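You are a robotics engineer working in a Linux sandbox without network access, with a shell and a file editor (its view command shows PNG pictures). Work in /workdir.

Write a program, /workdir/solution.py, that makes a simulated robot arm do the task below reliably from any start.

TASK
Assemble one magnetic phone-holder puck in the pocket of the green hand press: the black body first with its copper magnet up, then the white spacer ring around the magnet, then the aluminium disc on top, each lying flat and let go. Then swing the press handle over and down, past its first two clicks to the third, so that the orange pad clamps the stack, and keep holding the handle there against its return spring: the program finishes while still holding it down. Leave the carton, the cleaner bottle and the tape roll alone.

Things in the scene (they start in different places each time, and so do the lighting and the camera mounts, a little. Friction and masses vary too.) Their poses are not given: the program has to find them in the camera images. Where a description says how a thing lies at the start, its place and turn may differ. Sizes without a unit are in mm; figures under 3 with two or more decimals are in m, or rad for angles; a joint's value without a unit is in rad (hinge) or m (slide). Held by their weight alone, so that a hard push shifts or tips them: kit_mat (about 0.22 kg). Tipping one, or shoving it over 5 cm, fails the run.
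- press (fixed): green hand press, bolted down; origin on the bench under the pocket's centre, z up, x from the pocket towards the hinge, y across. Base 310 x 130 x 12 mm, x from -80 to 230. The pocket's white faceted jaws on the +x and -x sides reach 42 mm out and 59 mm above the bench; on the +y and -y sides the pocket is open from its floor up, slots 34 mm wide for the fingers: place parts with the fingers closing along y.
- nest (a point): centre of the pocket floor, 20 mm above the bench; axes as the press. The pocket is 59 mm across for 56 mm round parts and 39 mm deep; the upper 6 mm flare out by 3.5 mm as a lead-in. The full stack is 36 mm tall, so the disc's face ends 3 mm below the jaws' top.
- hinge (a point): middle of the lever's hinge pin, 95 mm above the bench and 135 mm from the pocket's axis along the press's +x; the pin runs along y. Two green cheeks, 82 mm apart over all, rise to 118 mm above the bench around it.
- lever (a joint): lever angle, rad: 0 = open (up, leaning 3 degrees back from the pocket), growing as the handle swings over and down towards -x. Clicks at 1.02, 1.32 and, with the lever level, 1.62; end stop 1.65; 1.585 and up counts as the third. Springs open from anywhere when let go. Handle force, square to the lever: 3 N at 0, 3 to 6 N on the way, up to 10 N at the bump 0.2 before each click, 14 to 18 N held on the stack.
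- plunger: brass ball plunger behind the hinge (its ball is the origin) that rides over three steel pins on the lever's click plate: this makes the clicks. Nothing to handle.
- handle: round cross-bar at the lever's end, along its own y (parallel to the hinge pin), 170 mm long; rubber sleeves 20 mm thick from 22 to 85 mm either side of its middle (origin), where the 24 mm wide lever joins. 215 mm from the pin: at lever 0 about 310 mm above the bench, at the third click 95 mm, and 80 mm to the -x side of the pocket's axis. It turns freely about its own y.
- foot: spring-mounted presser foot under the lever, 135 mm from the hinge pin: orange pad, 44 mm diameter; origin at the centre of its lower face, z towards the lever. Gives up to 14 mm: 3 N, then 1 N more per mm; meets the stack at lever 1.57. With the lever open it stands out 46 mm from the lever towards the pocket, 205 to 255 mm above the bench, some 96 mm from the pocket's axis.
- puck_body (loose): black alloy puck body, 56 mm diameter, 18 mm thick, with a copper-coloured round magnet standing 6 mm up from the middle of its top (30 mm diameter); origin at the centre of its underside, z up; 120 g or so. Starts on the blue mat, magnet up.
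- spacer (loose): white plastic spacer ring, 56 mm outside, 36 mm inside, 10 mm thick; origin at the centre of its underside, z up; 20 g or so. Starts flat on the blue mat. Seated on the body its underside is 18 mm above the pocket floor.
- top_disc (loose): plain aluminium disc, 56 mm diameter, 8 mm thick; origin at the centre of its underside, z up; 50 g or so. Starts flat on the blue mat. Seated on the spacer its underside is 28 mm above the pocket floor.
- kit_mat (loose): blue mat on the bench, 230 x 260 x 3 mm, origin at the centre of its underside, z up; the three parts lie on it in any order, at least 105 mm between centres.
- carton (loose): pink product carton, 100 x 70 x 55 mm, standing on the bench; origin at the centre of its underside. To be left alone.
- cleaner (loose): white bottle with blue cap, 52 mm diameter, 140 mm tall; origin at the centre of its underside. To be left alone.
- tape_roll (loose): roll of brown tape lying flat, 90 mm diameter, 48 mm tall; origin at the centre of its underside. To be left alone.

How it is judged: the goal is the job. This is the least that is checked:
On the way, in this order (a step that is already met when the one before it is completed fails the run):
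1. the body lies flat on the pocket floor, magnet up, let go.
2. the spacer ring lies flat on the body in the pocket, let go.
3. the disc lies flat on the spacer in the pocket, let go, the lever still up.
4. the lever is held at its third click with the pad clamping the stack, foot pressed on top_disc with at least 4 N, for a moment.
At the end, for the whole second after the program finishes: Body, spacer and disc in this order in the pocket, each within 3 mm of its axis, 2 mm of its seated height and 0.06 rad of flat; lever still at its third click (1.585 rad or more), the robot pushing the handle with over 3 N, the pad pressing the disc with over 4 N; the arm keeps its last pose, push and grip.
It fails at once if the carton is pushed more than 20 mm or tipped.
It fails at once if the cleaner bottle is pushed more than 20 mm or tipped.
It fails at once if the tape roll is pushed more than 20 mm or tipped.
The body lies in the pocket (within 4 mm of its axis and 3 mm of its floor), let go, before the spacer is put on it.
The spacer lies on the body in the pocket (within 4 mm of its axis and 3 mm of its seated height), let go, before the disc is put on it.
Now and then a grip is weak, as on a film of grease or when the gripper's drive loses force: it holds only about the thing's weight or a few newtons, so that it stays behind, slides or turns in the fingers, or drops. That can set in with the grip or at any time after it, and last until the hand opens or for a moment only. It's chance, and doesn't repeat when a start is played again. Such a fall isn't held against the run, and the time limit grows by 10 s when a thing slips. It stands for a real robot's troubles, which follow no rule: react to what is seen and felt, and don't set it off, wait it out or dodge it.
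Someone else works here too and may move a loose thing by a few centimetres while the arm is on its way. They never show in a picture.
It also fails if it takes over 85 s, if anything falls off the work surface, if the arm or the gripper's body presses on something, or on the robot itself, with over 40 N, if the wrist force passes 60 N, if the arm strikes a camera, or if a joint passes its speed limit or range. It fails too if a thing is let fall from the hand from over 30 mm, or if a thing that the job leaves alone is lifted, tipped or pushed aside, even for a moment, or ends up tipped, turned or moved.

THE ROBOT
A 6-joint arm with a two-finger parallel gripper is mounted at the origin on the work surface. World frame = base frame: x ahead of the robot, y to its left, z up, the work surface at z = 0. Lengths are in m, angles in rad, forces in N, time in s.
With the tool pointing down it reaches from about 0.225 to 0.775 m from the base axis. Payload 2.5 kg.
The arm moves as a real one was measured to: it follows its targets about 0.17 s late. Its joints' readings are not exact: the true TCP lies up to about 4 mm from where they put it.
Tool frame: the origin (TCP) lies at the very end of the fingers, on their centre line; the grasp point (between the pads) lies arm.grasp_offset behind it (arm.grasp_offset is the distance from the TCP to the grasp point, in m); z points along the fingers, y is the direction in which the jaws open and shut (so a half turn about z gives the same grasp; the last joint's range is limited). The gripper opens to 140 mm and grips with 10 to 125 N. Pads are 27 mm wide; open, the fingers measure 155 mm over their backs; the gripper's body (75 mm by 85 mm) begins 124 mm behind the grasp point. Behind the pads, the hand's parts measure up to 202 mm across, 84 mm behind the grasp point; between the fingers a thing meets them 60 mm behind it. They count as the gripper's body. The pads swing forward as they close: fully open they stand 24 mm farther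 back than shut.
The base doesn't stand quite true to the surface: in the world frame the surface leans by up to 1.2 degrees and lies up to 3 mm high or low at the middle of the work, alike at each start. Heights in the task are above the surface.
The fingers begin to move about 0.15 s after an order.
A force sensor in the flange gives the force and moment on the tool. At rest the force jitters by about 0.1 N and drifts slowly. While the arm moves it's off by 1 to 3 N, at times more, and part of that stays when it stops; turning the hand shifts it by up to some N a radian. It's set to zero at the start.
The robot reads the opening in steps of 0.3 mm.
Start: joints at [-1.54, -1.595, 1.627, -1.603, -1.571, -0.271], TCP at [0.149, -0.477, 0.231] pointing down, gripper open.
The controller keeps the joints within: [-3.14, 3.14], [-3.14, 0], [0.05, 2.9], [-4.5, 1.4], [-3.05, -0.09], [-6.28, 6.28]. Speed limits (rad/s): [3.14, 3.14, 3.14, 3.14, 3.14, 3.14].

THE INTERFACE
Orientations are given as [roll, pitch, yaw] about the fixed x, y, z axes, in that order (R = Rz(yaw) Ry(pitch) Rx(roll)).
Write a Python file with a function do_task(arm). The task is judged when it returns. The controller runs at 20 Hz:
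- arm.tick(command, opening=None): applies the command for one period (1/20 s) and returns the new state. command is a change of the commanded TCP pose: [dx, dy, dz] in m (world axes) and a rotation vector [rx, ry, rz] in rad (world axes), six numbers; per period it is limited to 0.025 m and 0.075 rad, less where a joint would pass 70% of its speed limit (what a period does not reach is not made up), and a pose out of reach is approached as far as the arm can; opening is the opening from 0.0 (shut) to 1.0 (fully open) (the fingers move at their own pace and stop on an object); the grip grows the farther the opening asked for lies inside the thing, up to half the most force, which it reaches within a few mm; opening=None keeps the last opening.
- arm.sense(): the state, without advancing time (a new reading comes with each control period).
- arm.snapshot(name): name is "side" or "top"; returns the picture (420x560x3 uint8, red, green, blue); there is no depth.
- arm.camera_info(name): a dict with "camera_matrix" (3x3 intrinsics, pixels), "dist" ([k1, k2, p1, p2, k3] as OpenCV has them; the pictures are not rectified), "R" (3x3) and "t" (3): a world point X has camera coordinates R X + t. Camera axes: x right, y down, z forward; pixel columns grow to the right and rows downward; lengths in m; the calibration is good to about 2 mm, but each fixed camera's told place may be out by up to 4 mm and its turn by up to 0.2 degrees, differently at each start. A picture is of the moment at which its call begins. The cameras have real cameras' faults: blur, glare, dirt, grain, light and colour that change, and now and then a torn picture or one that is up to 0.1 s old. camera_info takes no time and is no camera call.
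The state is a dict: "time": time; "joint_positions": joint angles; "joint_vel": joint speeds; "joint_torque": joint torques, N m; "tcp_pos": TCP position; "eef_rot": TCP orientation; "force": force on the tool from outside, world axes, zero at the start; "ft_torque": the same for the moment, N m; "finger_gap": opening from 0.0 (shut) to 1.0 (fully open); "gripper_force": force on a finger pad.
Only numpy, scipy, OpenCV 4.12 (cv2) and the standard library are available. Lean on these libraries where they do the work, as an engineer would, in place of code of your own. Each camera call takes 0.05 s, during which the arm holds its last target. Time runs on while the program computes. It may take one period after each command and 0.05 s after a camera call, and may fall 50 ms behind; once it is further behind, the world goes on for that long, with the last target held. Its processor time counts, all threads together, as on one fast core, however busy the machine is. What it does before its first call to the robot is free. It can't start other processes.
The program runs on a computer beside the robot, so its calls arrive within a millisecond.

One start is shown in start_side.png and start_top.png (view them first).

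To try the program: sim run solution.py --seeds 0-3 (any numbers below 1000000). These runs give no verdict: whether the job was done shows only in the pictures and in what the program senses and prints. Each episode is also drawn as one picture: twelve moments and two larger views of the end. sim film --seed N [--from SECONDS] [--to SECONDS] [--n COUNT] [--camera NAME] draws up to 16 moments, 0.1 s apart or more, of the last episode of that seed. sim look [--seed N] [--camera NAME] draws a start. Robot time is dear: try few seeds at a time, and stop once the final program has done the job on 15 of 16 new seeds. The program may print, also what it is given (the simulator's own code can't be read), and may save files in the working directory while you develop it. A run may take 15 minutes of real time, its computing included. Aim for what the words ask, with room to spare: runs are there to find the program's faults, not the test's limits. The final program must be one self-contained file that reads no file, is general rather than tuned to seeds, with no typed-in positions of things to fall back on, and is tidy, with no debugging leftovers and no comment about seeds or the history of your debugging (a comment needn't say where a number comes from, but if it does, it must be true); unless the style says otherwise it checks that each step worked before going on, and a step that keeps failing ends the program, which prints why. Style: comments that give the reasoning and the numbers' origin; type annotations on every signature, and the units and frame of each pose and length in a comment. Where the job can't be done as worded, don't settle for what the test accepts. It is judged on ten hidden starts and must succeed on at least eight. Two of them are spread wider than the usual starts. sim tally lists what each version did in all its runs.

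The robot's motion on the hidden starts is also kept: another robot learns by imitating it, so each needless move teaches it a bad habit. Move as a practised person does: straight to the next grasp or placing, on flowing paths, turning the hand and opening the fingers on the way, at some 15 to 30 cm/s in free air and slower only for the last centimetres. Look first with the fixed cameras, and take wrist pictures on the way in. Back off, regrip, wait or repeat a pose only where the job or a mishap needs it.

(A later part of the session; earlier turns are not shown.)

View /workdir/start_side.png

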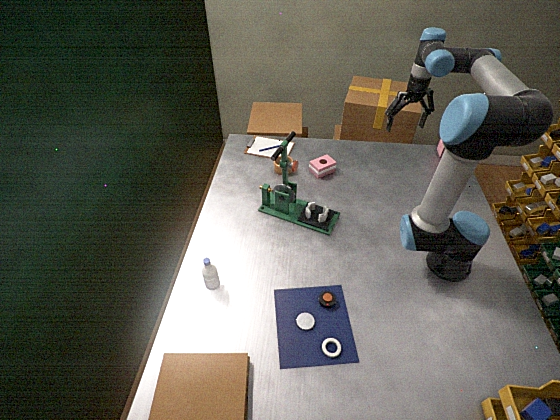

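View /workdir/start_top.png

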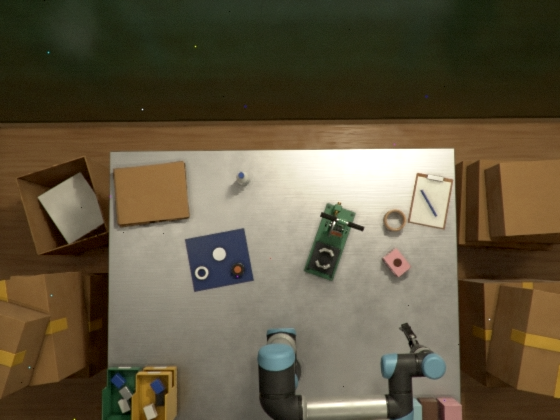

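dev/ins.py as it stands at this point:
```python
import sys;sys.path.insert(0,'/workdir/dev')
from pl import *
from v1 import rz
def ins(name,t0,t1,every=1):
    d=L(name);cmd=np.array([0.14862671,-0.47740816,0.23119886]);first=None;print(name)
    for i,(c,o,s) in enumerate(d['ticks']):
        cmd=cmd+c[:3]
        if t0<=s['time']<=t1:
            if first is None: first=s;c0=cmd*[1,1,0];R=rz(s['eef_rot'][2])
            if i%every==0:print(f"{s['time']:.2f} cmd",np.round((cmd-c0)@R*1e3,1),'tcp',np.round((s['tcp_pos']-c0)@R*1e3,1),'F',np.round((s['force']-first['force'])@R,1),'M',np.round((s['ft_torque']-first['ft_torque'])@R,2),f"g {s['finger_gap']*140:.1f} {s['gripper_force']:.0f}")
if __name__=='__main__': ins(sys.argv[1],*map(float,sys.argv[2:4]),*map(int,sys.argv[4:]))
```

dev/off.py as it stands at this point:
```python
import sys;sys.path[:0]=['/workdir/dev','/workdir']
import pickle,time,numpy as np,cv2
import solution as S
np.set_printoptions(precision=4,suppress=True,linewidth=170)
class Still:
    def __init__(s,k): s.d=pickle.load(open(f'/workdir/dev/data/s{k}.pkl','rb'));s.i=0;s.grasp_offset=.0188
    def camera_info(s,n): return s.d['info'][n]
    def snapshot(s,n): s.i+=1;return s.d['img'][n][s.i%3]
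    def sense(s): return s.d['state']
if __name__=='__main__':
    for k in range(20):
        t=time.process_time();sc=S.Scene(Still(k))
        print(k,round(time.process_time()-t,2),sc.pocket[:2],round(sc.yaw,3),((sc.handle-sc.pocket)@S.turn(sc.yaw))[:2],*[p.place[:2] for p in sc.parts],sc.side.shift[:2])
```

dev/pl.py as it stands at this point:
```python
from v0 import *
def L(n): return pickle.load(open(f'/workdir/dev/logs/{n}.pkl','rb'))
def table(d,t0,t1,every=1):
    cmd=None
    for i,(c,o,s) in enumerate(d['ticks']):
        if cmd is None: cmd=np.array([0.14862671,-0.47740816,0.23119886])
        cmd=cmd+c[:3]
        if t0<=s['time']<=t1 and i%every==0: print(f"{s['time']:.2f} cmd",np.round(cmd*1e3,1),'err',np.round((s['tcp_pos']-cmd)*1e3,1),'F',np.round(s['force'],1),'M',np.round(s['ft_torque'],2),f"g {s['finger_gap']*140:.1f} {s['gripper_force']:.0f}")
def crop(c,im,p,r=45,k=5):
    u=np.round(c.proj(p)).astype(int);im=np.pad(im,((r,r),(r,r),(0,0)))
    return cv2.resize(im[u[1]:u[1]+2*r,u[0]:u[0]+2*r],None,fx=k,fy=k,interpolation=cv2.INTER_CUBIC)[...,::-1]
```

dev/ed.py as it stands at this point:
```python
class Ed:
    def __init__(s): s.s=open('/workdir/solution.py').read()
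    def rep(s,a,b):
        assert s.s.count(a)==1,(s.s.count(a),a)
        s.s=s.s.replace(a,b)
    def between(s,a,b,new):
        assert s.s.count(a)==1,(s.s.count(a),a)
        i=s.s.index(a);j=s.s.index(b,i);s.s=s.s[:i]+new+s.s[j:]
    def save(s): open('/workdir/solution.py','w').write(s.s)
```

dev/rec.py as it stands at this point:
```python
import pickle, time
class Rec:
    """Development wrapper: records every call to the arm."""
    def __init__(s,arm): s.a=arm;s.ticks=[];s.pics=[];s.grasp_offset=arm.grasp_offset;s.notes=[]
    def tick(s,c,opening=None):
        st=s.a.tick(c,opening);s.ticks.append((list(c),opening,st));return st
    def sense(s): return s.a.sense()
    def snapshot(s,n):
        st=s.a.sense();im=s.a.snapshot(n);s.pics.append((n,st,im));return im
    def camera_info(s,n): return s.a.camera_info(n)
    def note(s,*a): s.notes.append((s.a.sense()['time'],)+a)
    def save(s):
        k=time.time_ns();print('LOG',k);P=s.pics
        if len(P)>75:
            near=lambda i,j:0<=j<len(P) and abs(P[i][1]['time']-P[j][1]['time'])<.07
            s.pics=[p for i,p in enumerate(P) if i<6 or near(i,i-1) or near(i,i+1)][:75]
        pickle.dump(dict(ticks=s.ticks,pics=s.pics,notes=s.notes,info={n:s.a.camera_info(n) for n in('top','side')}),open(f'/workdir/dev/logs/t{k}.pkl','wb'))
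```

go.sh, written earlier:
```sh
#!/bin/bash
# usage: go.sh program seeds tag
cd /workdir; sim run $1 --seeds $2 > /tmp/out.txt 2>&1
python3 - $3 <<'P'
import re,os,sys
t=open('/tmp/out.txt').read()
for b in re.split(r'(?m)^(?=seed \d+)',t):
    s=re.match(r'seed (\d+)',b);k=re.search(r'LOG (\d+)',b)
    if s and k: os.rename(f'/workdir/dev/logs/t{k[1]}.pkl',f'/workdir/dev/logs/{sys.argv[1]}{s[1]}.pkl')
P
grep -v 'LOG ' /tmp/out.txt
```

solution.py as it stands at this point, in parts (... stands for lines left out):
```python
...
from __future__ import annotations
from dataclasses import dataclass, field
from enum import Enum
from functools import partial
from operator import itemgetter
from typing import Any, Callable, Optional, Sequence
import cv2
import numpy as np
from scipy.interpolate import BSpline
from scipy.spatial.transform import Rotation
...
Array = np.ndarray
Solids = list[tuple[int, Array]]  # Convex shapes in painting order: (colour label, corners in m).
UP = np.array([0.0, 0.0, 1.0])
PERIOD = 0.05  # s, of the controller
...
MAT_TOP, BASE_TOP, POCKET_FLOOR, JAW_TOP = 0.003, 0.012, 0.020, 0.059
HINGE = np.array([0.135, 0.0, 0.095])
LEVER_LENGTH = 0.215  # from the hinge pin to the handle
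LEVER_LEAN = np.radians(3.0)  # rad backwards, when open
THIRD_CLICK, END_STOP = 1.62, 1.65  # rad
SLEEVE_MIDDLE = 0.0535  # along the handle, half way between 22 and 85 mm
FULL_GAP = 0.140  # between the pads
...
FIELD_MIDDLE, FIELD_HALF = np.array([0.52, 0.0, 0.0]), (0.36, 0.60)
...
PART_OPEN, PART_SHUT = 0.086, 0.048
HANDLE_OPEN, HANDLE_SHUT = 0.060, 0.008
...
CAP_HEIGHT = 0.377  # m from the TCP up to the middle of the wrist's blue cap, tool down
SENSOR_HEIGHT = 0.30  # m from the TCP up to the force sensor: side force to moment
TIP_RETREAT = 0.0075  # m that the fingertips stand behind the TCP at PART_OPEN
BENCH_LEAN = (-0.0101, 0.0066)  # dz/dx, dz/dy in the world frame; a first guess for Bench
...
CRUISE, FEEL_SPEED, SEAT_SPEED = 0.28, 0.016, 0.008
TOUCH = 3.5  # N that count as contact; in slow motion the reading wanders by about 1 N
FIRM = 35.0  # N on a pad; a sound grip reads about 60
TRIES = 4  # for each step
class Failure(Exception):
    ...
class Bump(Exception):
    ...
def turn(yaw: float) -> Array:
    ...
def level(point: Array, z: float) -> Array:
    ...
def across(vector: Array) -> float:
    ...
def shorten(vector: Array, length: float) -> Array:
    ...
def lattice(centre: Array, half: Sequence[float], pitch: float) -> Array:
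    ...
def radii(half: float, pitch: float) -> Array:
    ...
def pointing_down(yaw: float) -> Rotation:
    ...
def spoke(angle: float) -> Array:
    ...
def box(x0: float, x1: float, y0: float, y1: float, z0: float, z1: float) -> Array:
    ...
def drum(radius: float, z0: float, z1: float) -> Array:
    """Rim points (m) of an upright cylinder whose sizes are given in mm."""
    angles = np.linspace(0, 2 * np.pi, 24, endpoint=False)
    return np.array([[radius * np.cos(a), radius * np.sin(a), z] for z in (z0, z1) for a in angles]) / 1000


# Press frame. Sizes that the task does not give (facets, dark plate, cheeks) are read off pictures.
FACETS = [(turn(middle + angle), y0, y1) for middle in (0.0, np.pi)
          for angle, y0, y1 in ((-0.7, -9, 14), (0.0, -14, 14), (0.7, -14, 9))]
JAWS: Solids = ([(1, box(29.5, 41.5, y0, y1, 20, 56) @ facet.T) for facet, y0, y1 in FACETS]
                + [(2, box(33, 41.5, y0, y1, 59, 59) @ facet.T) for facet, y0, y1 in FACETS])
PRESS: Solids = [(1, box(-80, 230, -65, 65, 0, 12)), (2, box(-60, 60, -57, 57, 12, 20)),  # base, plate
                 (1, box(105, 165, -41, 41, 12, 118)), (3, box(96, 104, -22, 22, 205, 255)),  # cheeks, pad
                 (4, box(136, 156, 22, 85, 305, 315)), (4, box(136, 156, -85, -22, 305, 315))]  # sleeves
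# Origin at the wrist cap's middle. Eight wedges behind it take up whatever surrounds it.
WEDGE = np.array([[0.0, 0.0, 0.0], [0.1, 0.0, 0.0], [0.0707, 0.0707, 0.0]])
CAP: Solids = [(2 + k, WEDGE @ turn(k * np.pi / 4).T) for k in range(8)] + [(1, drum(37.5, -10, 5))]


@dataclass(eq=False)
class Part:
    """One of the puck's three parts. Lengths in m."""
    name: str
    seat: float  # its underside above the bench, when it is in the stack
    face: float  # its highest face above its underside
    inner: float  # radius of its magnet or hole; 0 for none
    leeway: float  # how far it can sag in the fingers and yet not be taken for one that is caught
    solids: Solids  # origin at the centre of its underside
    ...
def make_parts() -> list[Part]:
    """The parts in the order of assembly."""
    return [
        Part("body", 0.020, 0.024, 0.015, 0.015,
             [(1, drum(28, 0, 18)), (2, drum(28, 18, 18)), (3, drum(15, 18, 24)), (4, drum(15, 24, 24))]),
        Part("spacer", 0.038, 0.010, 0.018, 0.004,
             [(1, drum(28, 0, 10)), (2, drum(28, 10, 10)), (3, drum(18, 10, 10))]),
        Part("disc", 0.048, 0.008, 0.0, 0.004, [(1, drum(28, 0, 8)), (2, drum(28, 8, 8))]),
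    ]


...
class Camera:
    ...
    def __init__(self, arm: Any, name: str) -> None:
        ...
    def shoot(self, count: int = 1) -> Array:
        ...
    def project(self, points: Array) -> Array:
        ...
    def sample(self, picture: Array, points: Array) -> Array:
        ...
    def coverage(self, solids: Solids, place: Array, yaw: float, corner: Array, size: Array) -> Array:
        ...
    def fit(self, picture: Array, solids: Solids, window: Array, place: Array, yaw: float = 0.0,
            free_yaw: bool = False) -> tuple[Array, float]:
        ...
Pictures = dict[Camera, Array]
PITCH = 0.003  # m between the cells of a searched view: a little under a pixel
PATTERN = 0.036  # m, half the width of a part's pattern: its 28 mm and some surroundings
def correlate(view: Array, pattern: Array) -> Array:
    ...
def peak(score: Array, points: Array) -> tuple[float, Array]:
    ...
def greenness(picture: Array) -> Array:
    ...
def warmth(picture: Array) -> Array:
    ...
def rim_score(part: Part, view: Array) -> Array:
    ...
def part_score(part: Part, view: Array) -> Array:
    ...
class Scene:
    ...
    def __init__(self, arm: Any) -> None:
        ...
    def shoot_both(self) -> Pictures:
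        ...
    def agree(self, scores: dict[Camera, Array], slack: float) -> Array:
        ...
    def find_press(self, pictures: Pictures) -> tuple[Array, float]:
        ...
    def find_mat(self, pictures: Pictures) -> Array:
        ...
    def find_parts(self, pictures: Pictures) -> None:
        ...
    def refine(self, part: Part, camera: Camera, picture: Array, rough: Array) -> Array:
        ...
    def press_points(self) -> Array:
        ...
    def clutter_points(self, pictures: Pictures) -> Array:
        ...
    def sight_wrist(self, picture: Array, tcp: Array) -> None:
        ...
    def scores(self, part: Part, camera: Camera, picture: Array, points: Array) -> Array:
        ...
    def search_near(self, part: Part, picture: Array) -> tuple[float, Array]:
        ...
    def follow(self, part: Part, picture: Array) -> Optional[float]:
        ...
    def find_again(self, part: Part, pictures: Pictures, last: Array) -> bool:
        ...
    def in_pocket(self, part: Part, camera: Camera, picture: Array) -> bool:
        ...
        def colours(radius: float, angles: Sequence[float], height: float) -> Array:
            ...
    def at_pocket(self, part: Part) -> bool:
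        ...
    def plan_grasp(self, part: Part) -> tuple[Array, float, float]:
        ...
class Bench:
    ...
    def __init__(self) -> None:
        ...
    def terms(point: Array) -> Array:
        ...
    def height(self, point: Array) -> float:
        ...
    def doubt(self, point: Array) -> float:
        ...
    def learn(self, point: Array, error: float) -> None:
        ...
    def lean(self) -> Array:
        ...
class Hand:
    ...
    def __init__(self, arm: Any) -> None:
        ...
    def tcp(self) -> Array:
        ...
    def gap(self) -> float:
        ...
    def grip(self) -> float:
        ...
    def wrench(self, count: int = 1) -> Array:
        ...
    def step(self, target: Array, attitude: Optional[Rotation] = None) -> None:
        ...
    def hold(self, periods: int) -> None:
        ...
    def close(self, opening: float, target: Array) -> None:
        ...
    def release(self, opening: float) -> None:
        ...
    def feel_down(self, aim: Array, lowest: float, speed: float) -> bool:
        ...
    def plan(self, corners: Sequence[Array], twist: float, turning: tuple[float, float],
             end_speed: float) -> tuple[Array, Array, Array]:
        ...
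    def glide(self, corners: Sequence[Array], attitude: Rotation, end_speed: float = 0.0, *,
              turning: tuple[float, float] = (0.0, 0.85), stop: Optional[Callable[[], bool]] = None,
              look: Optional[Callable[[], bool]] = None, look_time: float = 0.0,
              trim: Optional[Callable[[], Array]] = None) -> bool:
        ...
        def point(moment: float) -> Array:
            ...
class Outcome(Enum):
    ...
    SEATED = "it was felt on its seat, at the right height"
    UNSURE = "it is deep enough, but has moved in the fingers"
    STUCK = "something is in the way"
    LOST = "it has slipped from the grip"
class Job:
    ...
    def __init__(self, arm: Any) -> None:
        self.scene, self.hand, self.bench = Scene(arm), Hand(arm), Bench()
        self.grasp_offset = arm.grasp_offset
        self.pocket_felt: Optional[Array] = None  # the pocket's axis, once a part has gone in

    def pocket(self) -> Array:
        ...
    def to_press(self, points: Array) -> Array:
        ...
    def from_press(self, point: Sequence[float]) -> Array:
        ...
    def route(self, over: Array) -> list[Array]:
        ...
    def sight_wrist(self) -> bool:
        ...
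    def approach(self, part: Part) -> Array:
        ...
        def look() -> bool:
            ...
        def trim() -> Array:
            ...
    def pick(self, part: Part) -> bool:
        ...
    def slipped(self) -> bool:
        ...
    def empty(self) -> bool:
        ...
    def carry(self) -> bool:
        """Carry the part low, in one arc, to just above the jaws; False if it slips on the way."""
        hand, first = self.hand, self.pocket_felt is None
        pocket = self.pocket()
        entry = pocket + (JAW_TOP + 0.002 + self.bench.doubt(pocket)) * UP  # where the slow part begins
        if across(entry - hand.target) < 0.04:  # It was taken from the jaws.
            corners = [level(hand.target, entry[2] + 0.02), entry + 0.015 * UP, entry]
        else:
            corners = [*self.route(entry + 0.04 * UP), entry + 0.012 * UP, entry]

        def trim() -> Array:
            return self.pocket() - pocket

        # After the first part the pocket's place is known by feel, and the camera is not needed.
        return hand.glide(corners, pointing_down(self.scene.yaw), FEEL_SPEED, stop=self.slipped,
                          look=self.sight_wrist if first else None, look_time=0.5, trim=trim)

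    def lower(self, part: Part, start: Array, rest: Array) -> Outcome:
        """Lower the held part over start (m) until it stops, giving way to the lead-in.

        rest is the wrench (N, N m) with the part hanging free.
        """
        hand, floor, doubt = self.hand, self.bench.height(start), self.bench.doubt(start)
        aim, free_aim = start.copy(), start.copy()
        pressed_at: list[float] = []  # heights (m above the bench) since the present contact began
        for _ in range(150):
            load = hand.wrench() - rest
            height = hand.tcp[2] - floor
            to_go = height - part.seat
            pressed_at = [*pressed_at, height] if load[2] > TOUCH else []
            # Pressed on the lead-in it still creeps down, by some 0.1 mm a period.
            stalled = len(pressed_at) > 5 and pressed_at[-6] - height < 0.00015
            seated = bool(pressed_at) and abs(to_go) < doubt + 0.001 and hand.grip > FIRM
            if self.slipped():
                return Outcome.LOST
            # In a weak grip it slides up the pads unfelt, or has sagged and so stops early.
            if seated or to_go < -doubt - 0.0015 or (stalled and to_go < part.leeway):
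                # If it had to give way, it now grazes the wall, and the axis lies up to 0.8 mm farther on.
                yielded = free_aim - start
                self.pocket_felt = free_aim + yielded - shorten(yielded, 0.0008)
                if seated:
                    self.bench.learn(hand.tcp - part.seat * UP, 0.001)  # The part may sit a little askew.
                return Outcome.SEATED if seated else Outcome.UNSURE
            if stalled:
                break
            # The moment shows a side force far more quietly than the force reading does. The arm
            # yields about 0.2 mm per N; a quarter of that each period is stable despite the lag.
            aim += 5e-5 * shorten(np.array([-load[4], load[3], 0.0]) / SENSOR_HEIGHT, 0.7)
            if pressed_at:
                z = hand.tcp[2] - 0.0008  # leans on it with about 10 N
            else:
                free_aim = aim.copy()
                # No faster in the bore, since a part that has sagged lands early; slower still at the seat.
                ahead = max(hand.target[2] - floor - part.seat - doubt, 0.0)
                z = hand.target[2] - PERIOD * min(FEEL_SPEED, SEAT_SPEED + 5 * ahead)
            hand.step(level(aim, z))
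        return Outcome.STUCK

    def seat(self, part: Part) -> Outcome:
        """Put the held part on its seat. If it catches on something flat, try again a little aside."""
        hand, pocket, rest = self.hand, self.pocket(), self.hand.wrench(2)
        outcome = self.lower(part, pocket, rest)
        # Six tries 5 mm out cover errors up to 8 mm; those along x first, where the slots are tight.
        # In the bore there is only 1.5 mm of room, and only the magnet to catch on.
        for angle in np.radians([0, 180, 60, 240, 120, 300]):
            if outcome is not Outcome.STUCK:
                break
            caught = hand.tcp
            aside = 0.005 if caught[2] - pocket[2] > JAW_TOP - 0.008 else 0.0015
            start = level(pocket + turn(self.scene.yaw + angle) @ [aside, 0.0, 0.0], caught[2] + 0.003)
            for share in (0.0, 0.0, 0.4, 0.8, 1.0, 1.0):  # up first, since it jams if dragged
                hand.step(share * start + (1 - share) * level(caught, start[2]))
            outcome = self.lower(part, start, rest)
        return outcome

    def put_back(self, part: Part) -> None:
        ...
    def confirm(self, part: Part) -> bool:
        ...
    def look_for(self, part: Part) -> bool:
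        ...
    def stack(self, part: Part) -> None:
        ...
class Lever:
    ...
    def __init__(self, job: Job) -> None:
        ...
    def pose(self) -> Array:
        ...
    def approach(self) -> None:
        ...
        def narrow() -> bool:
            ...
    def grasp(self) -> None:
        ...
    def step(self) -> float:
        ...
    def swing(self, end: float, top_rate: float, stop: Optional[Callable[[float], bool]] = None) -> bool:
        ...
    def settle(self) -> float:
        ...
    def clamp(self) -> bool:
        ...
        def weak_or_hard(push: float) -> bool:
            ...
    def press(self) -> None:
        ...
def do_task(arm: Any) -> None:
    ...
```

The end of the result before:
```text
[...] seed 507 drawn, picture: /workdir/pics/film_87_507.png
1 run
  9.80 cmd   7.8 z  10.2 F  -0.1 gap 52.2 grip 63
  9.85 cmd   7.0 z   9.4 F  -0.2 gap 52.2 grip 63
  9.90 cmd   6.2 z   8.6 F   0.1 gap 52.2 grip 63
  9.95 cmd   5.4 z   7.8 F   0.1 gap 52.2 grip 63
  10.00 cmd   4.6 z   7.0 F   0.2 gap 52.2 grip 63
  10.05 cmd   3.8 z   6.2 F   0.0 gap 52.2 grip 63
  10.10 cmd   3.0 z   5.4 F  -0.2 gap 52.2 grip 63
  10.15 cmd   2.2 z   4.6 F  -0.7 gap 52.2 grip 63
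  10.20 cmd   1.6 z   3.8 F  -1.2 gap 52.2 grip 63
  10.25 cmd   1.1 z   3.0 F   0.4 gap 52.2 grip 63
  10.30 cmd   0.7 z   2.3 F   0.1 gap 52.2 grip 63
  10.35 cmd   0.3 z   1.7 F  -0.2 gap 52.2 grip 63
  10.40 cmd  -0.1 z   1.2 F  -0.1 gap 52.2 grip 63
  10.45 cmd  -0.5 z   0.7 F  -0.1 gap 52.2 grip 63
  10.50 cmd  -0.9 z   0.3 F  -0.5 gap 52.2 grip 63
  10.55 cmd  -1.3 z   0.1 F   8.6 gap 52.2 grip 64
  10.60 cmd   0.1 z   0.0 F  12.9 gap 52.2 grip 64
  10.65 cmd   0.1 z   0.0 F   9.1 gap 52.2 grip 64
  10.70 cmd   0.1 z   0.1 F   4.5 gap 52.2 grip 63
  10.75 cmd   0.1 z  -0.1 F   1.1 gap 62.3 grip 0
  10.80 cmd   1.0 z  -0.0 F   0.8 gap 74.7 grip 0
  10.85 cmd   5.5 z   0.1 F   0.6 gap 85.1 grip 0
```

```bash
cd /workdir && python3 dev/ins.py d507 12.6 17.6 2; cat > /tmp/i.py <<'E'
import sys,glob,os;sys.path.insert(0,'/workdir/dev')
from off import *
from pl import L
for f in sorted(glob.glob('/workdir/dev/logs/[abcd]*.pkl')):
    n=os.path.basename(f)[:-4];T=L(n)['ticks'];segs=[];cur=[]
    for c,o,s in T:
        if o<.4: cur.append((s['finger_gap']*140,s['gripper_force']))
        elif cur: segs.append(cur);cur=[]
    if cur: segs.append(cur)
    print(n,' | '.join('%.1f-%.1f %2.0f-%2.0f'%(min(g for g,_ in x[14:]),max(g for g,_ in x[14:]),min(g for _,g in x[14:-3] or x[-1:]),max(g for _,g in x[14:])) for x in segs if len(x)>15))
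E
python3 /tmp/i.py
```

```text
d507
12.65 cmd [ 0.   0.  15.6] tcp [ 1.  -0.7 44.8] F [-0.2 -0.5 -1.3] M [-0.03 -0.01  0.  ] g 86.1 0
12.80 cmd [0.  0.  3.7] tcp [ 0.2 -0.1 21.3] F [-1.8 -0.9 -0.2] M [-0.05 -0.03 -0.01] g 86.1 0
12.95 cmd [-0.   0.4 -1. ] tcp [-0.1 -0.1  6. ] F [-0.6 -0.7 -1.5] M [-0.07 -0.01  0.  ] g 86.1 0
13.10 cmd [-0.2  1.  -2.6] tcp [-0.1  0.3  0.3] F [ 0.  -0.  -1.2] M [-0.06 -0.01 -0.01] g 86.1 0
13.20 cmd [-0.2  1.  -4.2] tcp [-0.2  0.7 -1.6] F [-0.4 -0.  -0.5] M [-0.07 -0.02 -0.01] g 86.1 0
13.30 cmd [-0.2  1.   5.1] tcp [ 0.3  1.  -2.7] F [-3.  -1.1 19.1] M [-1.05  1.17  0.12] g 86.1 10
13.40 cmd [-0.2  1.   5.1] tcp [-0.2  1.   0.2] F [ 0.  -1.4 -0.5] M [-0.06 -0.   -0.  ] g 86.1 0
13.50 cmd [-0.2  1.   5.1] tcp [-0.1  1.   3.4] F [-0.7 -0.4 -1.3] M [-0.06 -0.02 -0.  ] g 63.6 0
13.60 cmd [-0.2  1.   6.3] tcp [0.1 1.1 4.8] F [-1.3 -0.8 -1.2] M [-0.06 -0.01 -0.01] g 51.2 62
13.70 cmd [ 0.   0.6 13. ] tcp [-0.2  1.   5.8] F [-1.  -1.1 -2.6] M [-0.07 -0.02 -0.  ] g 51.2 62
13.80 cmd [ 1.5 -2.  26.6] tcp [-0.2  0.6 10.4] F [-1.  -0.7 -2.3] M [-0.04 -0.01  0.  ] g 51.2 62
13.90 cmd [  6.6 -11.   44.8] tcp [ 0.9 -1.3 20.5] F [-2.  -0.7 -2.6] M [ 0.03  0.02 -0.01] g 51.2 62
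14.00 cmd [ 16.4 -28.6  62. ] tcp [ 4.8 -7.6 35.5] F [-0.5  0.4 -1.2] M [ 0.08  0.06 -0.01] g 51.2 62
14.10 cmd [ 28.8 -50.6  73.9] tcp [ 12.6 -20.6  52. ] F [-0.5  1.   0.3] M [ 0.05  0.04 -0.  ] g 51.2 62
14.20 cmd [ 42.  -74.   81.7] tcp [ 23.3 -39.2  65.9] F [ 0.2 -0.6 -0. ] M [0.01 0.02 0.01] g 51.2 62
14.30 cmd [ 55.5 -98.   86.7] tcp [ 35.7 -61.   76. ] F [ 2.6  2.4 -2.6] M [-0.04  0.01 -0.01] g 53.5 21
14.40 cmd [  69.1 -122.3   89.8] tcp [ 48.7 -84.2  82.9] F [-1.  -1.6 -0.1] M [-0.05 -0.01 -0.01] g 54.4 1
14.50 cmd [  82.7 -146.6   92.3] tcp [  62.1 -108.1   87.4] F [ 0.  -2.6 -1. ] M [-0.06 -0.03 -0.01] g 50.5 62
14.60 cmd [  95.8 -169.8   94.2] tcp [  75.6 -132.2   90.6] F [-0.4 -1.8  0.1] M [-0.07 -0.02 -0.  ] g 50.5 62
14.70 cmd [ 106.7 -189.2   95.1] tcp [  88.7 -155.7   92.9] F [ 0.5 -0.4 -1.4] M [-0.12 -0.05  0.  ] g 50.5 62
14.80 cmd [ 115.4 -204.8   95. ] tcp [ 100.4 -176.8   94.3] F [-0.9  0.4 -1.7] M [-0.14 -0.06 -0.02] g 50.5 62
14.90 cmd [ 121.9 -216.3   93.6] tcp [ 110.1 -194.4   94.7] F [-1.  -1.6 -1.4] M [-0.14 -0.06 -0.01] g 50.5 62
15.00 cmd [ 125.9 -223.4   90.6] tcp [ 117.7 -208.2   94. ] F [ 0.4 -1.8 -1.5] M [-0.16 -0.07 -0.01] g 50.5 62
15.10 cmd [ 126.5 -224.6   84.5] tcp [ 122.9 -217.8   91.8] F [-0.3 -2.  -1.2] M [-0.17 -0.08 -0.01] g 50.5 62
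15.20 cmd [ 126.5 -224.6   73.4] tcp [ 125.4 -222.4   87. ] F [-0.6 -0.1 -0.9] M [-0.14 -0.05 -0.01] g 50.5 62
15.30 cmd [ 126.5 -224.6   65.4] tcp [ 126.3 -223.9   78.7] F [ 0.2 -1.1 -0.4] M [-0.09 -0.02 -0.01] g 50.5 62
15.40 cmd [ 126.5 -224.6   62.1] tcp [ 126.4 -224.4   70.4] F [-0.1 -0.3 -1.5] M [-0.06 -0.02 -0.  ] g 50.5 62
15.50 cmd [ 126.5 -224.6   60.5] tcp [ 126.4 -224.5   64.9] F [-1.6 -0.8 -1.2] M [-0.06 -0.01 -0.01] g 50.5 62
15.60 cmd [ 126.5 -224.6   58.9] tcp [ 126.4 -224.5   61.9] F [-0.2 -1.  -1. ] M [-0.05 -0.01 -0.  ] g 50.5 62
15.70 cmd [ 126.5 -224.6   57.3] tcp [ 126.5 -224.6   59.9] F [-0.2 -1.4 -0.9] M [-0.06 -0.01  0.  ] g 50.5 62
15.80 cmd [ 126.5 -224.6   55.7] tcp [ 126.5 -224.6   58.2] F [-0.8 -1.3 -0.7] M [-0.05 -0.01  0.01] g 50.5 62
15.90 cmd [ 126.5 -224.6   54.1] tcp [ 126.5 -224.6   56.6] F [-0.3 -0.6 -1.3] M [-0.05 -0.   -0.  ] g 50.5 62
16.00 cmd [ 126.5 -224.6   52.5] tcp [ 126.4 -224.6   54.9] F [-0.9 -1.  -0.7] M [-0.08  0.14  0.  ] g 50.5 62
16.10 cmd [ 126.5 -224.6   50.9] tcp [ 126.4 -224.6   53.3] F [-1.6 -0.9 -0.8] M [-0.09  0.22 -0.01] g 50.5 62
16.20 cmd [ 126.5 -224.6   49.3] tcp [ 126.4 -224.6   51.7] F [-0.9 -0.6 -0.8] M [-0.09  0.28 -0.  ] g 50.5 62
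16.30 cmd [ 126.5 -224.6   47.7] tcp [ 126.4 -224.6   50.1] F [-1.4 -0.8 -1. ] M [-0.11  0.31 -0.  ] g 50.5 62
16.40 cmd [ 126.4 -224.6   46.1] tcp [ 126.3 -224.6   48.5] F [-1.9 -1.  -0.8] M [-0.1   0.33 -0.01] g 50.5 62
16.50 cmd [ 126.4 -224.6   44.5] tcp [ 126.3 -224.6   46.9] F [-1.6 -1.1 -0.5] M [-0.09  0.31  0.  ] g 50.5 62
16.60 cmd [ 126.3 -224.6   42.9] tcp [ 126.3 -224.6   45.3] F [-1.7 -0.7 -0.6] M [-0.08  0.27  0.  ] g 50.5 62
16.70 cmd [ 126.3 -224.6   41.3] tcp [ 126.3 -224.6   43.7] F [-1.4 -0.3 -0.4] M [-0.09  0.25 -0.01] g 50.5 62
16.80 cmd [ 126.3 -224.6   39.7] tcp [ 126.2 -224.6   42.1] F [-1.  -0.2 -0.1] M [-0.09  0.23  0.  ] g 50.5 62
16.90 cmd [ 126.2 -224.6   40.5] tcp [ 126.4 -224.6   41.1] F [-11.4   1.1  23.7] M [0.19 3.64 0.01] g 50.5 64
17.00 cmd [ 125.  -224.5   40.3] tcp [ 126.4 -224.7   41.2] F [-7.5  0.8 17.5] M [0.1  2.44 0.  ] g 50.5 64
17.10 cmd [ 124.5 -224.5   40.4] tcp [ 126.2 -224.6   41.2] F [-0.6 -0.1  9.5] M [-0.06 -0.03  0.02] g 50.5 63
17.20 cmd [ 126.2 -224.6   41.2] tcp [ 125.9 -224.6   41.3] F [ 0.7 -0.6  5.1] M [-0.12 -0.48  0.01] g 50.5 63
17.30 cmd [ 126.2 -224.6   41.2] tcp [ 125.9 -224.6   41.1] F [-0.6 -0.4 -1.1] M [-0.06  0.   -0.01] g 60.3 0
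17.40 cmd [ 126.2 -224.6   42.1] tcp [ 126.1 -224.6   41.2] F [-0.6 -0.8 -0.9] M [-0.07 -0.02 -0.  ] g 84.4 0
17.50 cmd [ 126.2 -224.6   49.1] tcp [ 126.  -224.6   42. ] F [-1.  -1.1 -1.3] M [-0.07 -0.01 -0.  ] g 86.1 0
17.60 cmd [ 126.2 -224.6   63.1] tcp [ 126.  -224.6   46.5] F [-1.3 -0.  -1.9] M [-0.06 -0.02  0.  ] g 86.1 0
a0 52.2-52.2 63-66 | 51.8-51.8 62-64 | 51.2-51.2 62-65 | 16.6-16.6 61-63
a1 52.2-52.2 63-65 | 51.5-51.5 62-64 | 54.4-55.1 14-15 | 17.3-17.3 63-65
a3 52.2-52.2 63-67 | 50.9-50.9 62-63
a4 52.2-52.2 63-66 | 51.2-51.2 62-66 | 51.2-51.2 63-65 | 16.6-16.6 61-62
a5 52.2-52.2 63-65 | 50.9-50.9 62-65 | 51.2-51.2 62-65 | 16.6-16.6 61-63
a6 52.2-52.2 63-70 | 51.8-51.8 62-65 | 51.2-51.2 62-65 | 16.6-16.6 61-63
a7 52.2-52.2 63-65 | 51.8-51.8 62-65 | 51.2-51.2 62-64 | 16.6-16.6 61-63
a8 52.2-52.2 63-67 | 51.5-51.5 62-65 | 51.2-51.2 62-64 | 16.6-16.6 61-62
b11 52.2-52.2 63-63 | 51.2-51.2 62-63 | 51.2-51.2 62-63 | 16.6-16.6 61-62
b13 52.2-52.2 64-64 | 51.5-51.5 62-63 | 51.2-55.1  7-63 | 16.6-16.6 61-62
b14 52.2-52.2 63-64 | 51.5-51.5 62-63 | 51.2-51.2 62-63 | 16.6-16.6 61-63
b16 52.2-52.2 63-63 | 51.8-54.8 21-62 | 51.2-51.2 63-63 | 16.6-16.6 61-62
b3 52.2-52.2 63-63 | 50.9-50.9 62-64 | 51.2-51.2 62-63 | 16.6-16.6 61-62
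b9 52.2-52.2 63-65 | 51.8-51.8 62-63 | 50.2-50.2 61-63 | 55.1-55.1  6- 8 | 16.6-16.6 61-62
c104 52.2-52.2 63-63 | 51.8-51.8 62-63 | 51.2-51.2 62-63 | 16.6-16.6 61-62
c243 52.2-52.2 63-64 | 51.2-51.2 62-63 | 51.2-51.2 62-63 | 16.6-16.6 61-62
c301 52.2-52.2 63-64 | 51.2-51.2 62-63 | 51.2-51.2 63-63 | 16.6-16.6 61-62
d507 52.2-52.2 63-64 | 50.5-54.4  1-64 | 51.2-51.2 62-63 | 16.6-16.6 61-62
```

```bash
cd /workdir && python3 - <<'E'
import sys;sys.path.insert(0,'dev')
from ed import Ed
e=Ed()
e.rep("    leeway: float  # how far it can sag in the fingers and yet not be taken for one that is caught\n",
      "    leeway: float  # a stop this far above its seat is inside the bore: it has sagged or turned, and is not caught\n")
e.rep('Part("spacer", 0.038, 0.010, 0.018, 0.004,','Part("spacer", 0.038, 0.010, 0.018, 0.012,')
e.rep('Part("disc", 0.048, 0.008, 0.0, 0.004,','Part("disc", 0.048, 0.008, 0.0, 0.005,')
e.between("""            # In a weak grip it slides up the pads unfelt""","""            if stalled:
                break""",'''            if seated:
                # If it had to give way, it now grazes the wall, and the axis lies up to 0.8 mm farther on.
                yielded = free_aim - start
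                self.pocket_felt = free_aim + yielded - shorten(yielded, 0.0008)
                self.bench.learn(hand.tcp - part.seat * UP, 0.001)  # The part may sit a little askew.
                return Outcome.SEATED
            # In a weak grip it slides up the pads unfelt, or has sagged and so stops early.
            if to_go < -doubt - 0.0015 or (stalled and to_go < part.leeway):
                return Outcome.UNSURE
''')
e.rep("        # In the bore there is only 1.5 mm of room, and only the magnet to catch on.\n","        # In the bore there is only 1.5 mm of room.\n")
e.rep("        hand, first = self.hand, self.pocket_felt is None\n        pocket = self.pocket()\n","        hand, pocket = self.hand, self.pocket()\n")
e.rep("        # After the first part the pocket's place is known by feel, and the camera is not needed.\n","        # Once the pocket's place is known by feel, the camera is not needed.\n")
e.rep("look=self.sight_wrist if first else None,","look=self.sight_wrist if self.pocket_felt is None else None,")
e.rep("# the pocket's axis, once a part has gone in","# the pocket's axis, once a part was felt on its seat")
e.save()
E
awk 'length>120' solution.py; sed -n '/    def carry/,/    def put_back/p' solution.py; cat dev/faults.txt; sed -n 1,60p dev/inj.py
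```

```text
    def carry(self) -> bool:
        """Carry the part low, in one arc, to just above the jaws; False if it slips on the way."""
        hand, pocket = self.hand, self.pocket()
        entry = pocket + (JAW_TOP + 0.002 + self.bench.doubt(pocket)) * UP  # where the slow part begins
        if across(entry - hand.target) < 0.04:  # It was taken from the jaws.
            corners = [level(hand.target, entry[2] + 0.02), entry + 0.015 * UP, entry]
        else:
            corners = [*self.route(entry + 0.04 * UP), entry + 0.012 * UP, entry]

        def trim() -> Array:
            return self.pocket() - pocket

        # Once the pocket's place is known by feel, the camera is not needed.
        return hand.glide(corners, pointing_down(self.scene.yaw), FEEL_SPEED, stop=self.slipped,
                          look=self.sight_wrist if self.pocket_felt is None else None, look_time=0.5, trim=trim)

    def lower(self, part: Part, start: Array, rest: Array) -> Outcome:
        """Lower the held part over start (m) until it stops, giving way to the lead-in.

        rest is the wrench (N, N m) with the part hanging free.
        """
        hand, floor, doubt = self.hand, self.bench.height(start), self.bench.doubt(start)
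        aim, free_aim = start.copy(), start.copy()
        pressed_at: list[float] = []  # heights (m above the bench) since the present contact began
        for _ in range(150):
            load = hand.wrench() - rest
            height = hand.tcp[2] - floor
            to_go = height - part.seat
            pressed_at = [*pressed_at, height] if load[2] > TOUCH else []
            # Pressed on the lead-in it still creeps down, by some 0.1 mm a period.
            stalled = len(pressed_at) > 5 and pressed_at[-6] - height < 0.00015
            seated = bool(pressed_at) and abs(to_go) < doubt + 0.001 and hand.grip > FIRM
            if self.slipped():
                return Outcome.LOST
            if seated:
                # If it had to give way, it now grazes the wall, and the axis lies up to 0.8 mm farther on.
                yielded = free_aim - start
                self.pocket_felt = free_aim + yielded - shorten(yielded, 0.0008)
                self.bench.learn(hand.tcp - part.seat * UP, 0.001)  # The part may sit a little askew.
                return Outcome.SEATED
            # In a weak grip it slides up the pads unfelt, or has sagged and so stops early.
            if to_go < -doubt - 0.0015 or (stalled and to_go < part.leeway):
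                return Outcome.UNSURE
            if stalled:
                break
            # The moment shows a side force far more quietly than the force reading does. The arm
            # yields about 0.2 mm per N; a quarter of that each period is stable despite the lag.
            aim += 5e-5 * shorten(np.array([-load[4], load[3], 0.0]) / SENSOR_HEIGHT, 0.7)
            if pressed_at:
                z = hand.tcp[2] - 0.0008  # leans on it with about 10 N
            else:
                free_aim = aim.copy()
                # No faster in the bore, since a part that has sagged lands early; slower still at the seat.
                ahead = max(hand.target[2] - floor - part.seat - doubt, 0.0)
                z = hand.target[2] - PERIOD * min(FEEL_SPEED, SEAT_SPEED + 5 * ahead)
            hand.step(level(aim, z))
        return Outcome.STUCK

    def seat(self, part: Part) -> Outcome:
        """Put the held part on its seat. If it catches on something flat, try again a little aside."""
        hand, pocket, rest = self.hand, self.pocket(), self.hand.wrench(2)
        outcome = self.lower(part, pocket, rest)
        # Six tries 5 mm out cover errors up to 8 mm; those along x first, where the slots are tight.
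        # In the bore there is only 1.5 mm of room.
        for angle in np.radians([0, 180, 60, 240, 120, 300]):
            if outcome is not Outcome.STUCK:
                break
            caught = hand.tcp
            aside = 0.005 if caught[2] - pocket[2] > JAW_TOP - 0.008 else 0.0015
            start = level(pocket + turn(self.scene.yaw + angle) @ [aside, 0.0, 0.0], caught[2] + 0.003)
            for share in (0.0, 0.0, 0.4, 0.8, 1.0, 1.0):  # up first, since it jams if dragged
                hand.step(share * start + (1 - share) * level(caught, start[2]))
            outcome = self.lower(part, start, rest)
        return outcome

    def put_back(self, part: Part) -> None:
{'loose':[(1.5,45,19.6)],'drop':{'body':[('z',.004)]},'moved':{'disc':(.03,-.02)}}
"""Development only: runs the program with faults injected, as listed in dev/faults.txt."""
import sys;sys.path[:0]=['/workdir/dev','/workdir']
import numpy as np, solution as S
from rec import Rec
F=eval(open('/workdir/dev/faults.txt').read())
class Faulty(Rec):
    job=None;part=None;left=0;loose=None;lever=None;held=0
    def tick(s,c,opening=None):
        st=s.a.sense();j=s.job
        if j and s.part is not None and opening<.36 and opening>.3:
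            drops=F.get('drop',{}).get(s.part.name)
            if drops and st['gripper_force']>30 and not s.left:
                kind,v=drops[0];p=j.to_press(st['tcp_pos'])
                if (kind=='z' and p[2]>s.part.place[2]+v) or (kind=='y' and p[1]<v and p[2]>.06):
                    drops.pop(0);s.left=2;print('INJECT drop',s.part.name,round(st['time'],2),p.round(3))
        if s.lever and F.get('loose') and s.lever.angle>F['loose'][0][0] and not s.left:
            _,s.left,s.loose=F['loose'].pop(0);print('INJECT loose',round(st['time'],2))
        if s.left:
            s.left-=1;opening=s.loose/140 if s.loose else .5
        return super().tick(c,opening)
def do_task(arm):
    arm=Faulty(arm);stack=S.Job.stack;seat=S.Job.seat;init=S.Lever.__init__
    def st(job,part):
        arm.job,arm.part=job,part
        if part.name in F.get('moved',{}): part.place=part.place+np.r_[F['moved'][part.name],0]
        if part.name in F.get('aim',{}):
            e=S.turn(job.scene.yaw)@np.r_[F['aim'][part.name],0]
            if job.pocket_felt is None: job.scene.pocket=job.scene.pocket+e
            else: job.pocket_felt=job.pocket_felt+e
        stack(job,part);arm.part=None
    def li(self,job):
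        init(self,job);arm.lever=self
        if 'tilt' in F:
            self.attitude=S.Rotation.from_rotvec(-F['tilt']*self.axes[:,1])*S.pointing_down(job.scene.yaw+np.pi/2)
            self.reach=self.attitude.apply([0,0,job.grasp_offset])
    S.Job.stack=st;S.Lever.__init__=li
    try: S.do_task(arm)
    finally: S.Job.stack=stack;S.Lever.__init__=init;arm.save()
```

```bash
cd /workdir && python3 -c "import solution" && md5sum solution.py && sim run solution.py --seeds 600-604 | grep -v drawn
```

```text
196ed38dd61c488b0fdcc795356f0708  solution.py
seed 600: ran (33.99 s, 0.19 s of it while the program computed)
  peaks (forces smoothed over 0.04 s; joint_speed as a share of its limit): {'wrist_N': 41.48, 'joint_speed': 0.37}
  printed:
    A part seems to have been moved: aiming anew.
    The body was not felt on its seat: it is deep enough, but has moved in the fingers.
    Done: the stack is clamped and the handle held at its third click.
seed 601: ran (33.64 s, 0.19 s of it while the program computed)
  peaks (forces smoothed over 0.04 s; joint_speed as a share of its limit): {'wrist_N': 23.66, 'joint_speed': 0.38}
  printed:
    Done: the stack is clamped and the handle held at its third click.
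seed 602: ran (32.88 s, 0.18 s of it while the program computed)
  peaks (forces smoothed over 0.04 s; joint_speed as a share of its limit): {'wrist_N': 22.21, 'joint_speed': 0.38}
  printed:
    The spacer was not felt on its seat: it is deep enough, but has moved in the fingers.
    Done: the stack is clamped and the handle held at its third click.
seed 603: ran (31.39 s, 0.19 s of it while the program computed)
  peaks (forces smoothed over 0.04 s; joint_speed as a share of its limit): {'wrist_N': 23.2, 'joint_speed': 0.4}
  printed:
    Done: the stack is clamped and the handle held at its third click.
seed 604: ran (32.65 s, 0.2 s of it while the program computed)
  peaks (forces smoothed over 0.04 s; joint_speed as a share of its limit): {'wrist_N': 18.94, 'joint_speed': 0.42}
  printed:
    A part seems to have been moved: aiming anew.
    Done: the stack is clamped and the handle held at its third click.
5 run
```

```bash
cd /workdir && ls -t pics | head -6; sim film --seed 600 --from 0 --to 7.5 --n 16 --camera top
```

```text
film_92_604.png
film_92_603.png
film_92_602.png
film_92_601.png
film_92_600.png
film_87_507.png
picture: /workdir/pics/part_2_600.png
```

View /workdir/pics/part_2_600.png

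View /workdir/pics/film_92_600.png

View /workdir/pics/film_92_604.png

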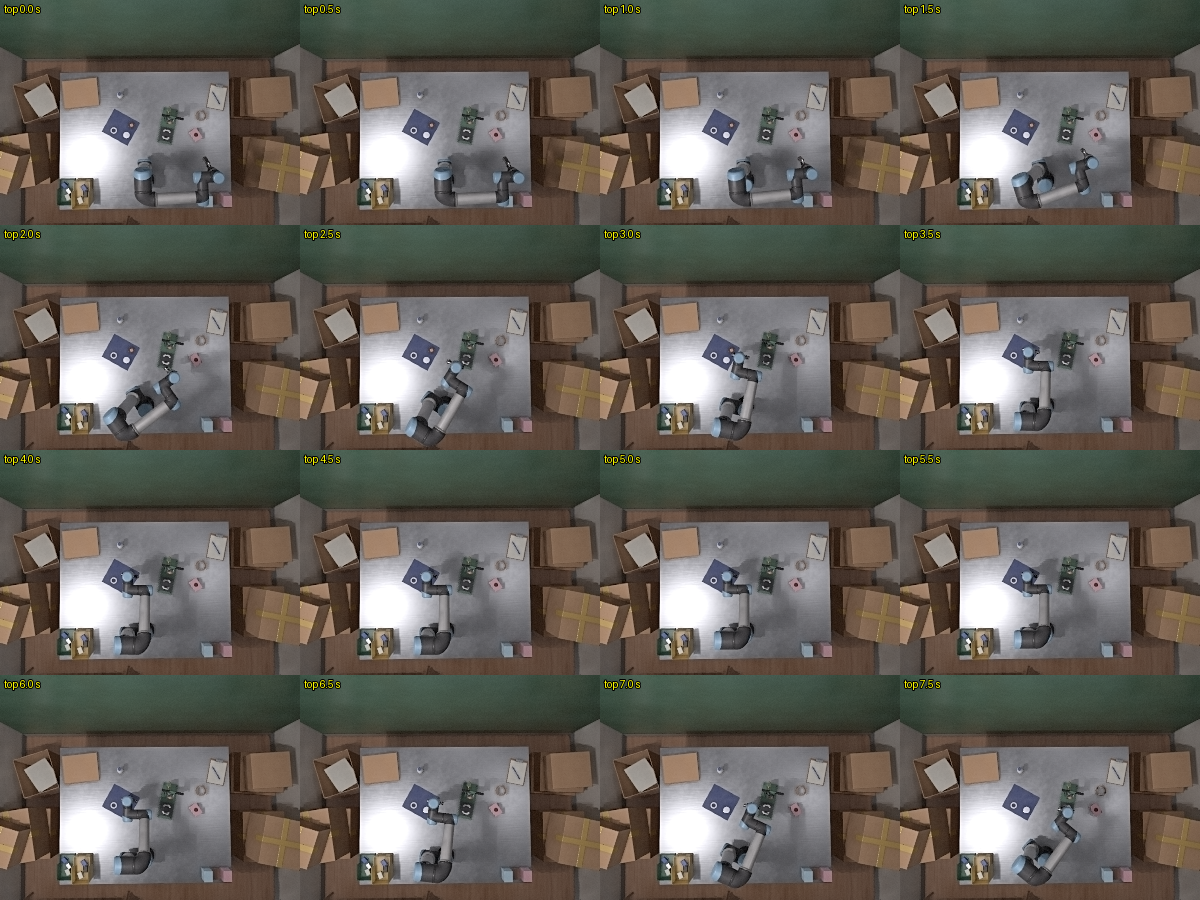

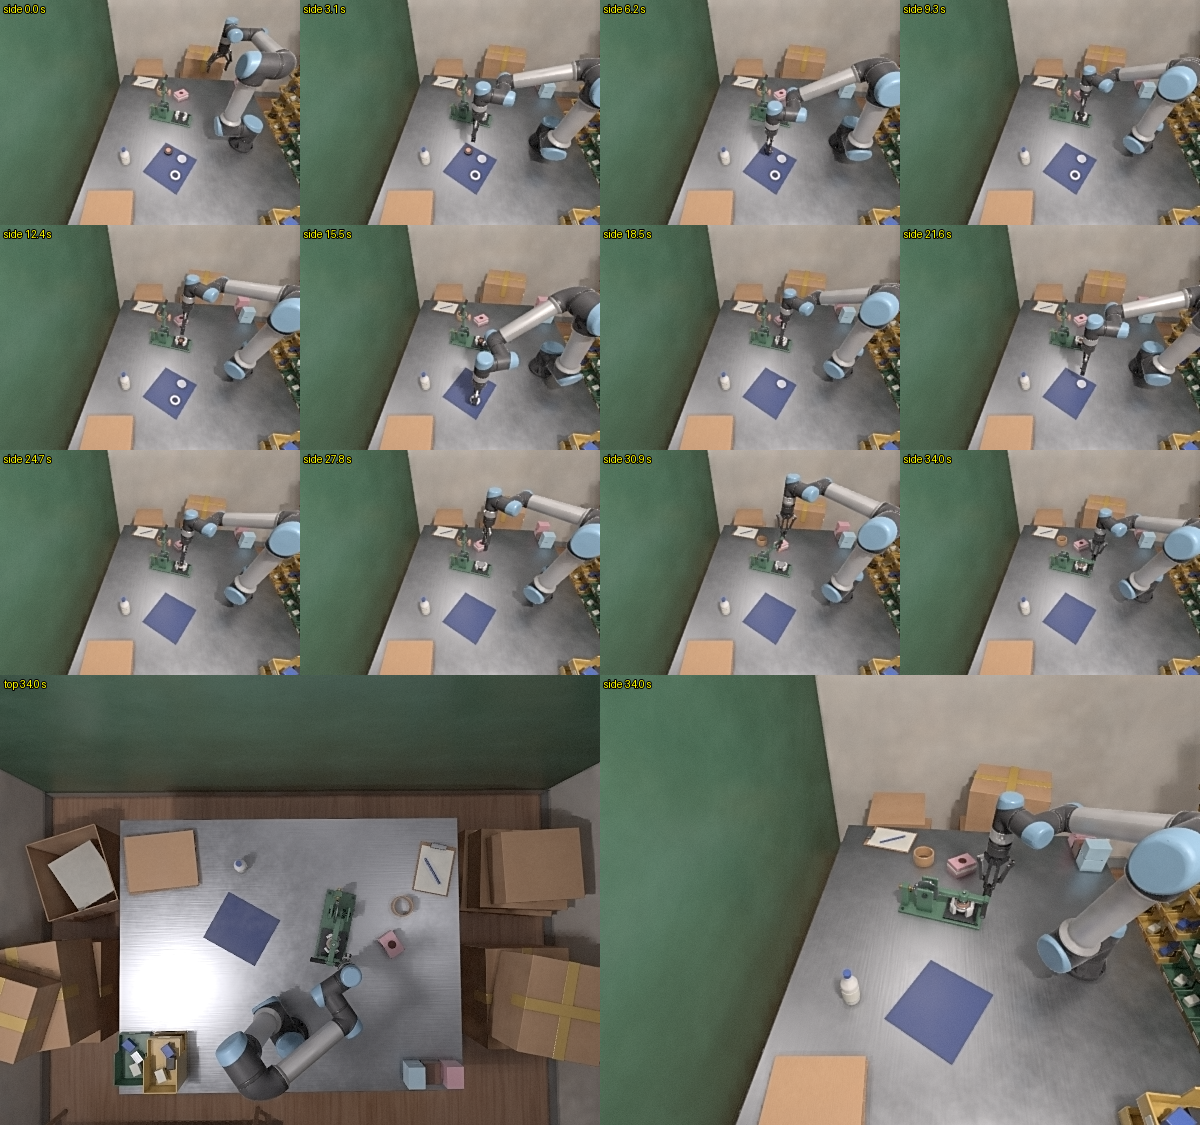

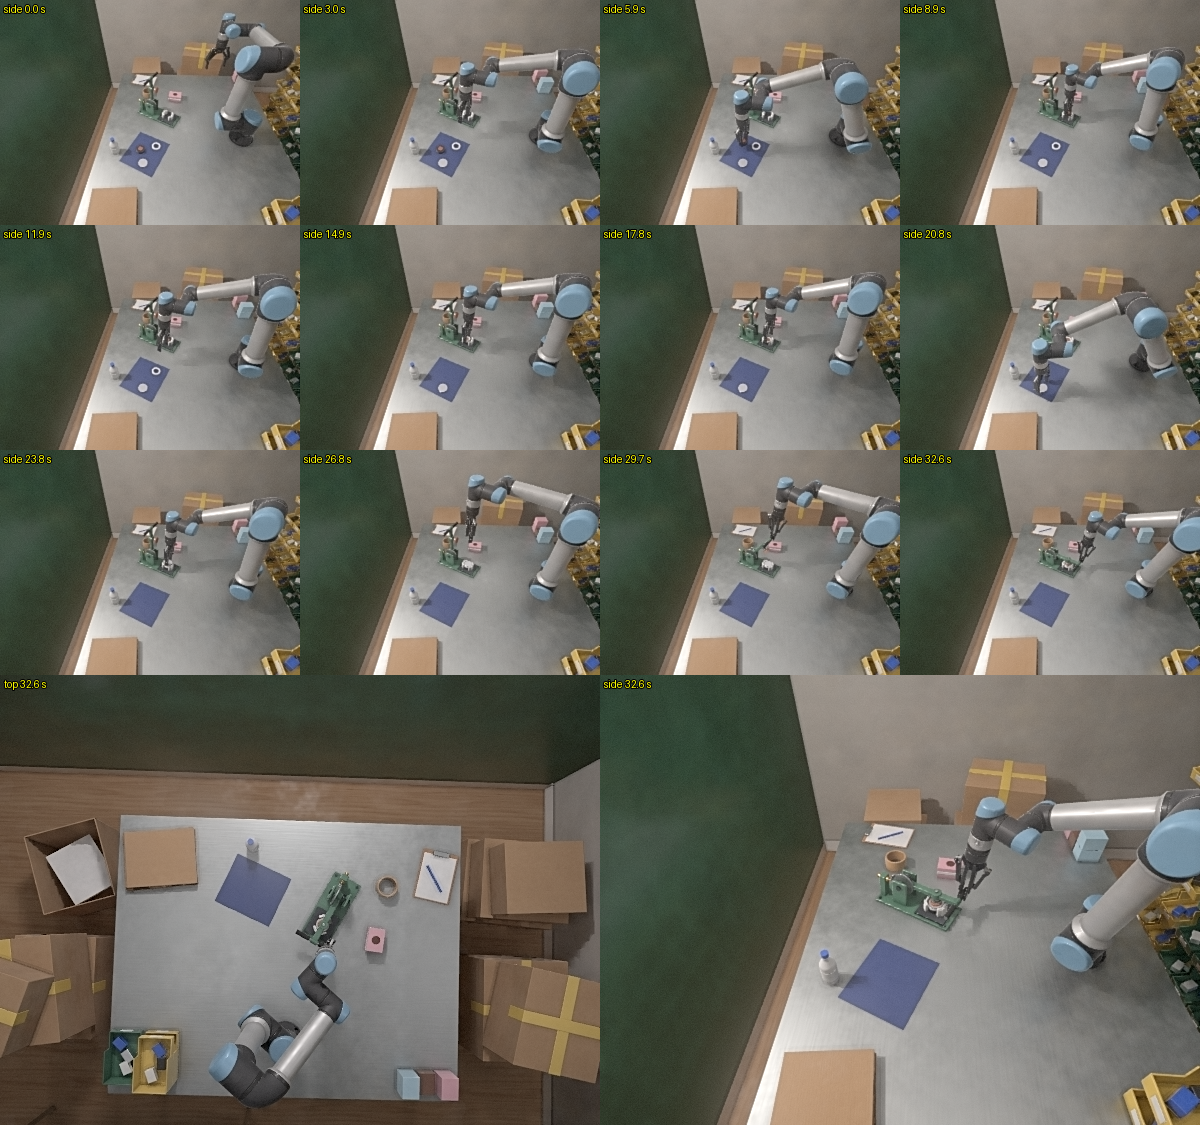

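```bash
cd /workdir && cat > dev/run3.py <<'E'
import sys;sys.path[:0]=['/workdir/dev','/workdir']
import numpy as np, pickle, time
import solution as S
from rec import Rec
fol=S.Scene.follow;EV=[]
def follow(self,part,picture):
    old=part.place.copy();m=fol(self,part,picture)
    if m:
        t=self.top.arm.sense()['time'];print('MOVE',part.name,self.watcher.name,'t %.2f'%t,((part.place-old)*1e3).round(1));EV.append((t,part.name,old,part.place.copy(),picture.astype(np.uint8),self.watcher.project(old)))
    return m
S.Scene.follow=follow
class Over(Exception): pass
low=S.Job.lower
def lower(self,part,start,rest):
    f,d=self.bench.height(start),self.bench.doubt(start)
    o=low(self,part,start,rest)
    print(part.name,o.name,'t %.2f to_go %.1f doubt %.1f'%(self.hand.state['time'],(self.hand.tcp[2]-f-part.seat)*1e3,d*1e3),'grip %.0f gap %.1f'%(self.hand.grip,self.hand.gap*1e3),'aside',((self.hand.tcp-start)[:2]*1e3).round(1))
    if part.name=='disc': raise Over
    return o
S.Job.lower=lower
def do_task(arm):
    arm=Rec(arm)
    try: S.do_task(arm)
    except Over: pass
    finally: arm.notes=EV;arm.save()
E
dev/go.sh dev/run3.py 600,604 e
```

```text
seed 600: ran (27.99 s, 0.24 s of it while the program computed)
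  peaks (forces smoothed over 0.04 s; joint_speed as a share of its limit): {'wrist_N': 34.7, 'joint_speed': 0.28}
  printed:
    MOVE body side t 3.49 [ 1.8 10.5  0. ]
    A part seems to have been moved: aiming anew.
    body UNSURE t 10.69 to_go 5.5 doubt 1.4 grip 64 gap 51.8 aside [ 0.1 -0.1]
    The body was not felt on its seat: it is deep enough, but has moved in the fingers.
    spacer SEATED t 19.69 to_go 0.6 doubt 1.4 grip 63 gap 51.8 aside [ 0.1 -0.2]
    disc SEATED t 26.64 to_go 0.5 doubt 1.1 grip 63 gap 51.2 aside [-1.1  0.5]
seed 604: ran (27.07 s, 0.17 s of it while the program computed)
  peaks (forces smoothed over 0.04 s; joint_speed as a share of its limit): {'wrist_N': 38.73, 'joint_speed': 0.24}
  printed:
    body UNSURE t 10.32 to_go 6.1 doubt 1.4 grip 63 gap 51.8 aside [-1.3  0.1]
    The body was not felt on its seat: it is deep enough, but has moved in the fingers.
    spacer SEATED t 17.98 to_go 0.3 doubt 1.2 grip 63 gap 51.8 aside [-0.3 -0. ]
    MOVE disc side t 20.12 [ 1.4 -4.9  0. ]
    A part seems to have been moved: aiming anew.
    disc SEATED t 25.77 to_go 0.2 doubt 1.0 grip 63 gap 51.2 aside [ 1.  -0.6]
seed 600 drawn, picture: /workdir/pics/film_94_600.png
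seed 604 drawn, picture: /workdir/pics/film_94_604.png
2 run
```

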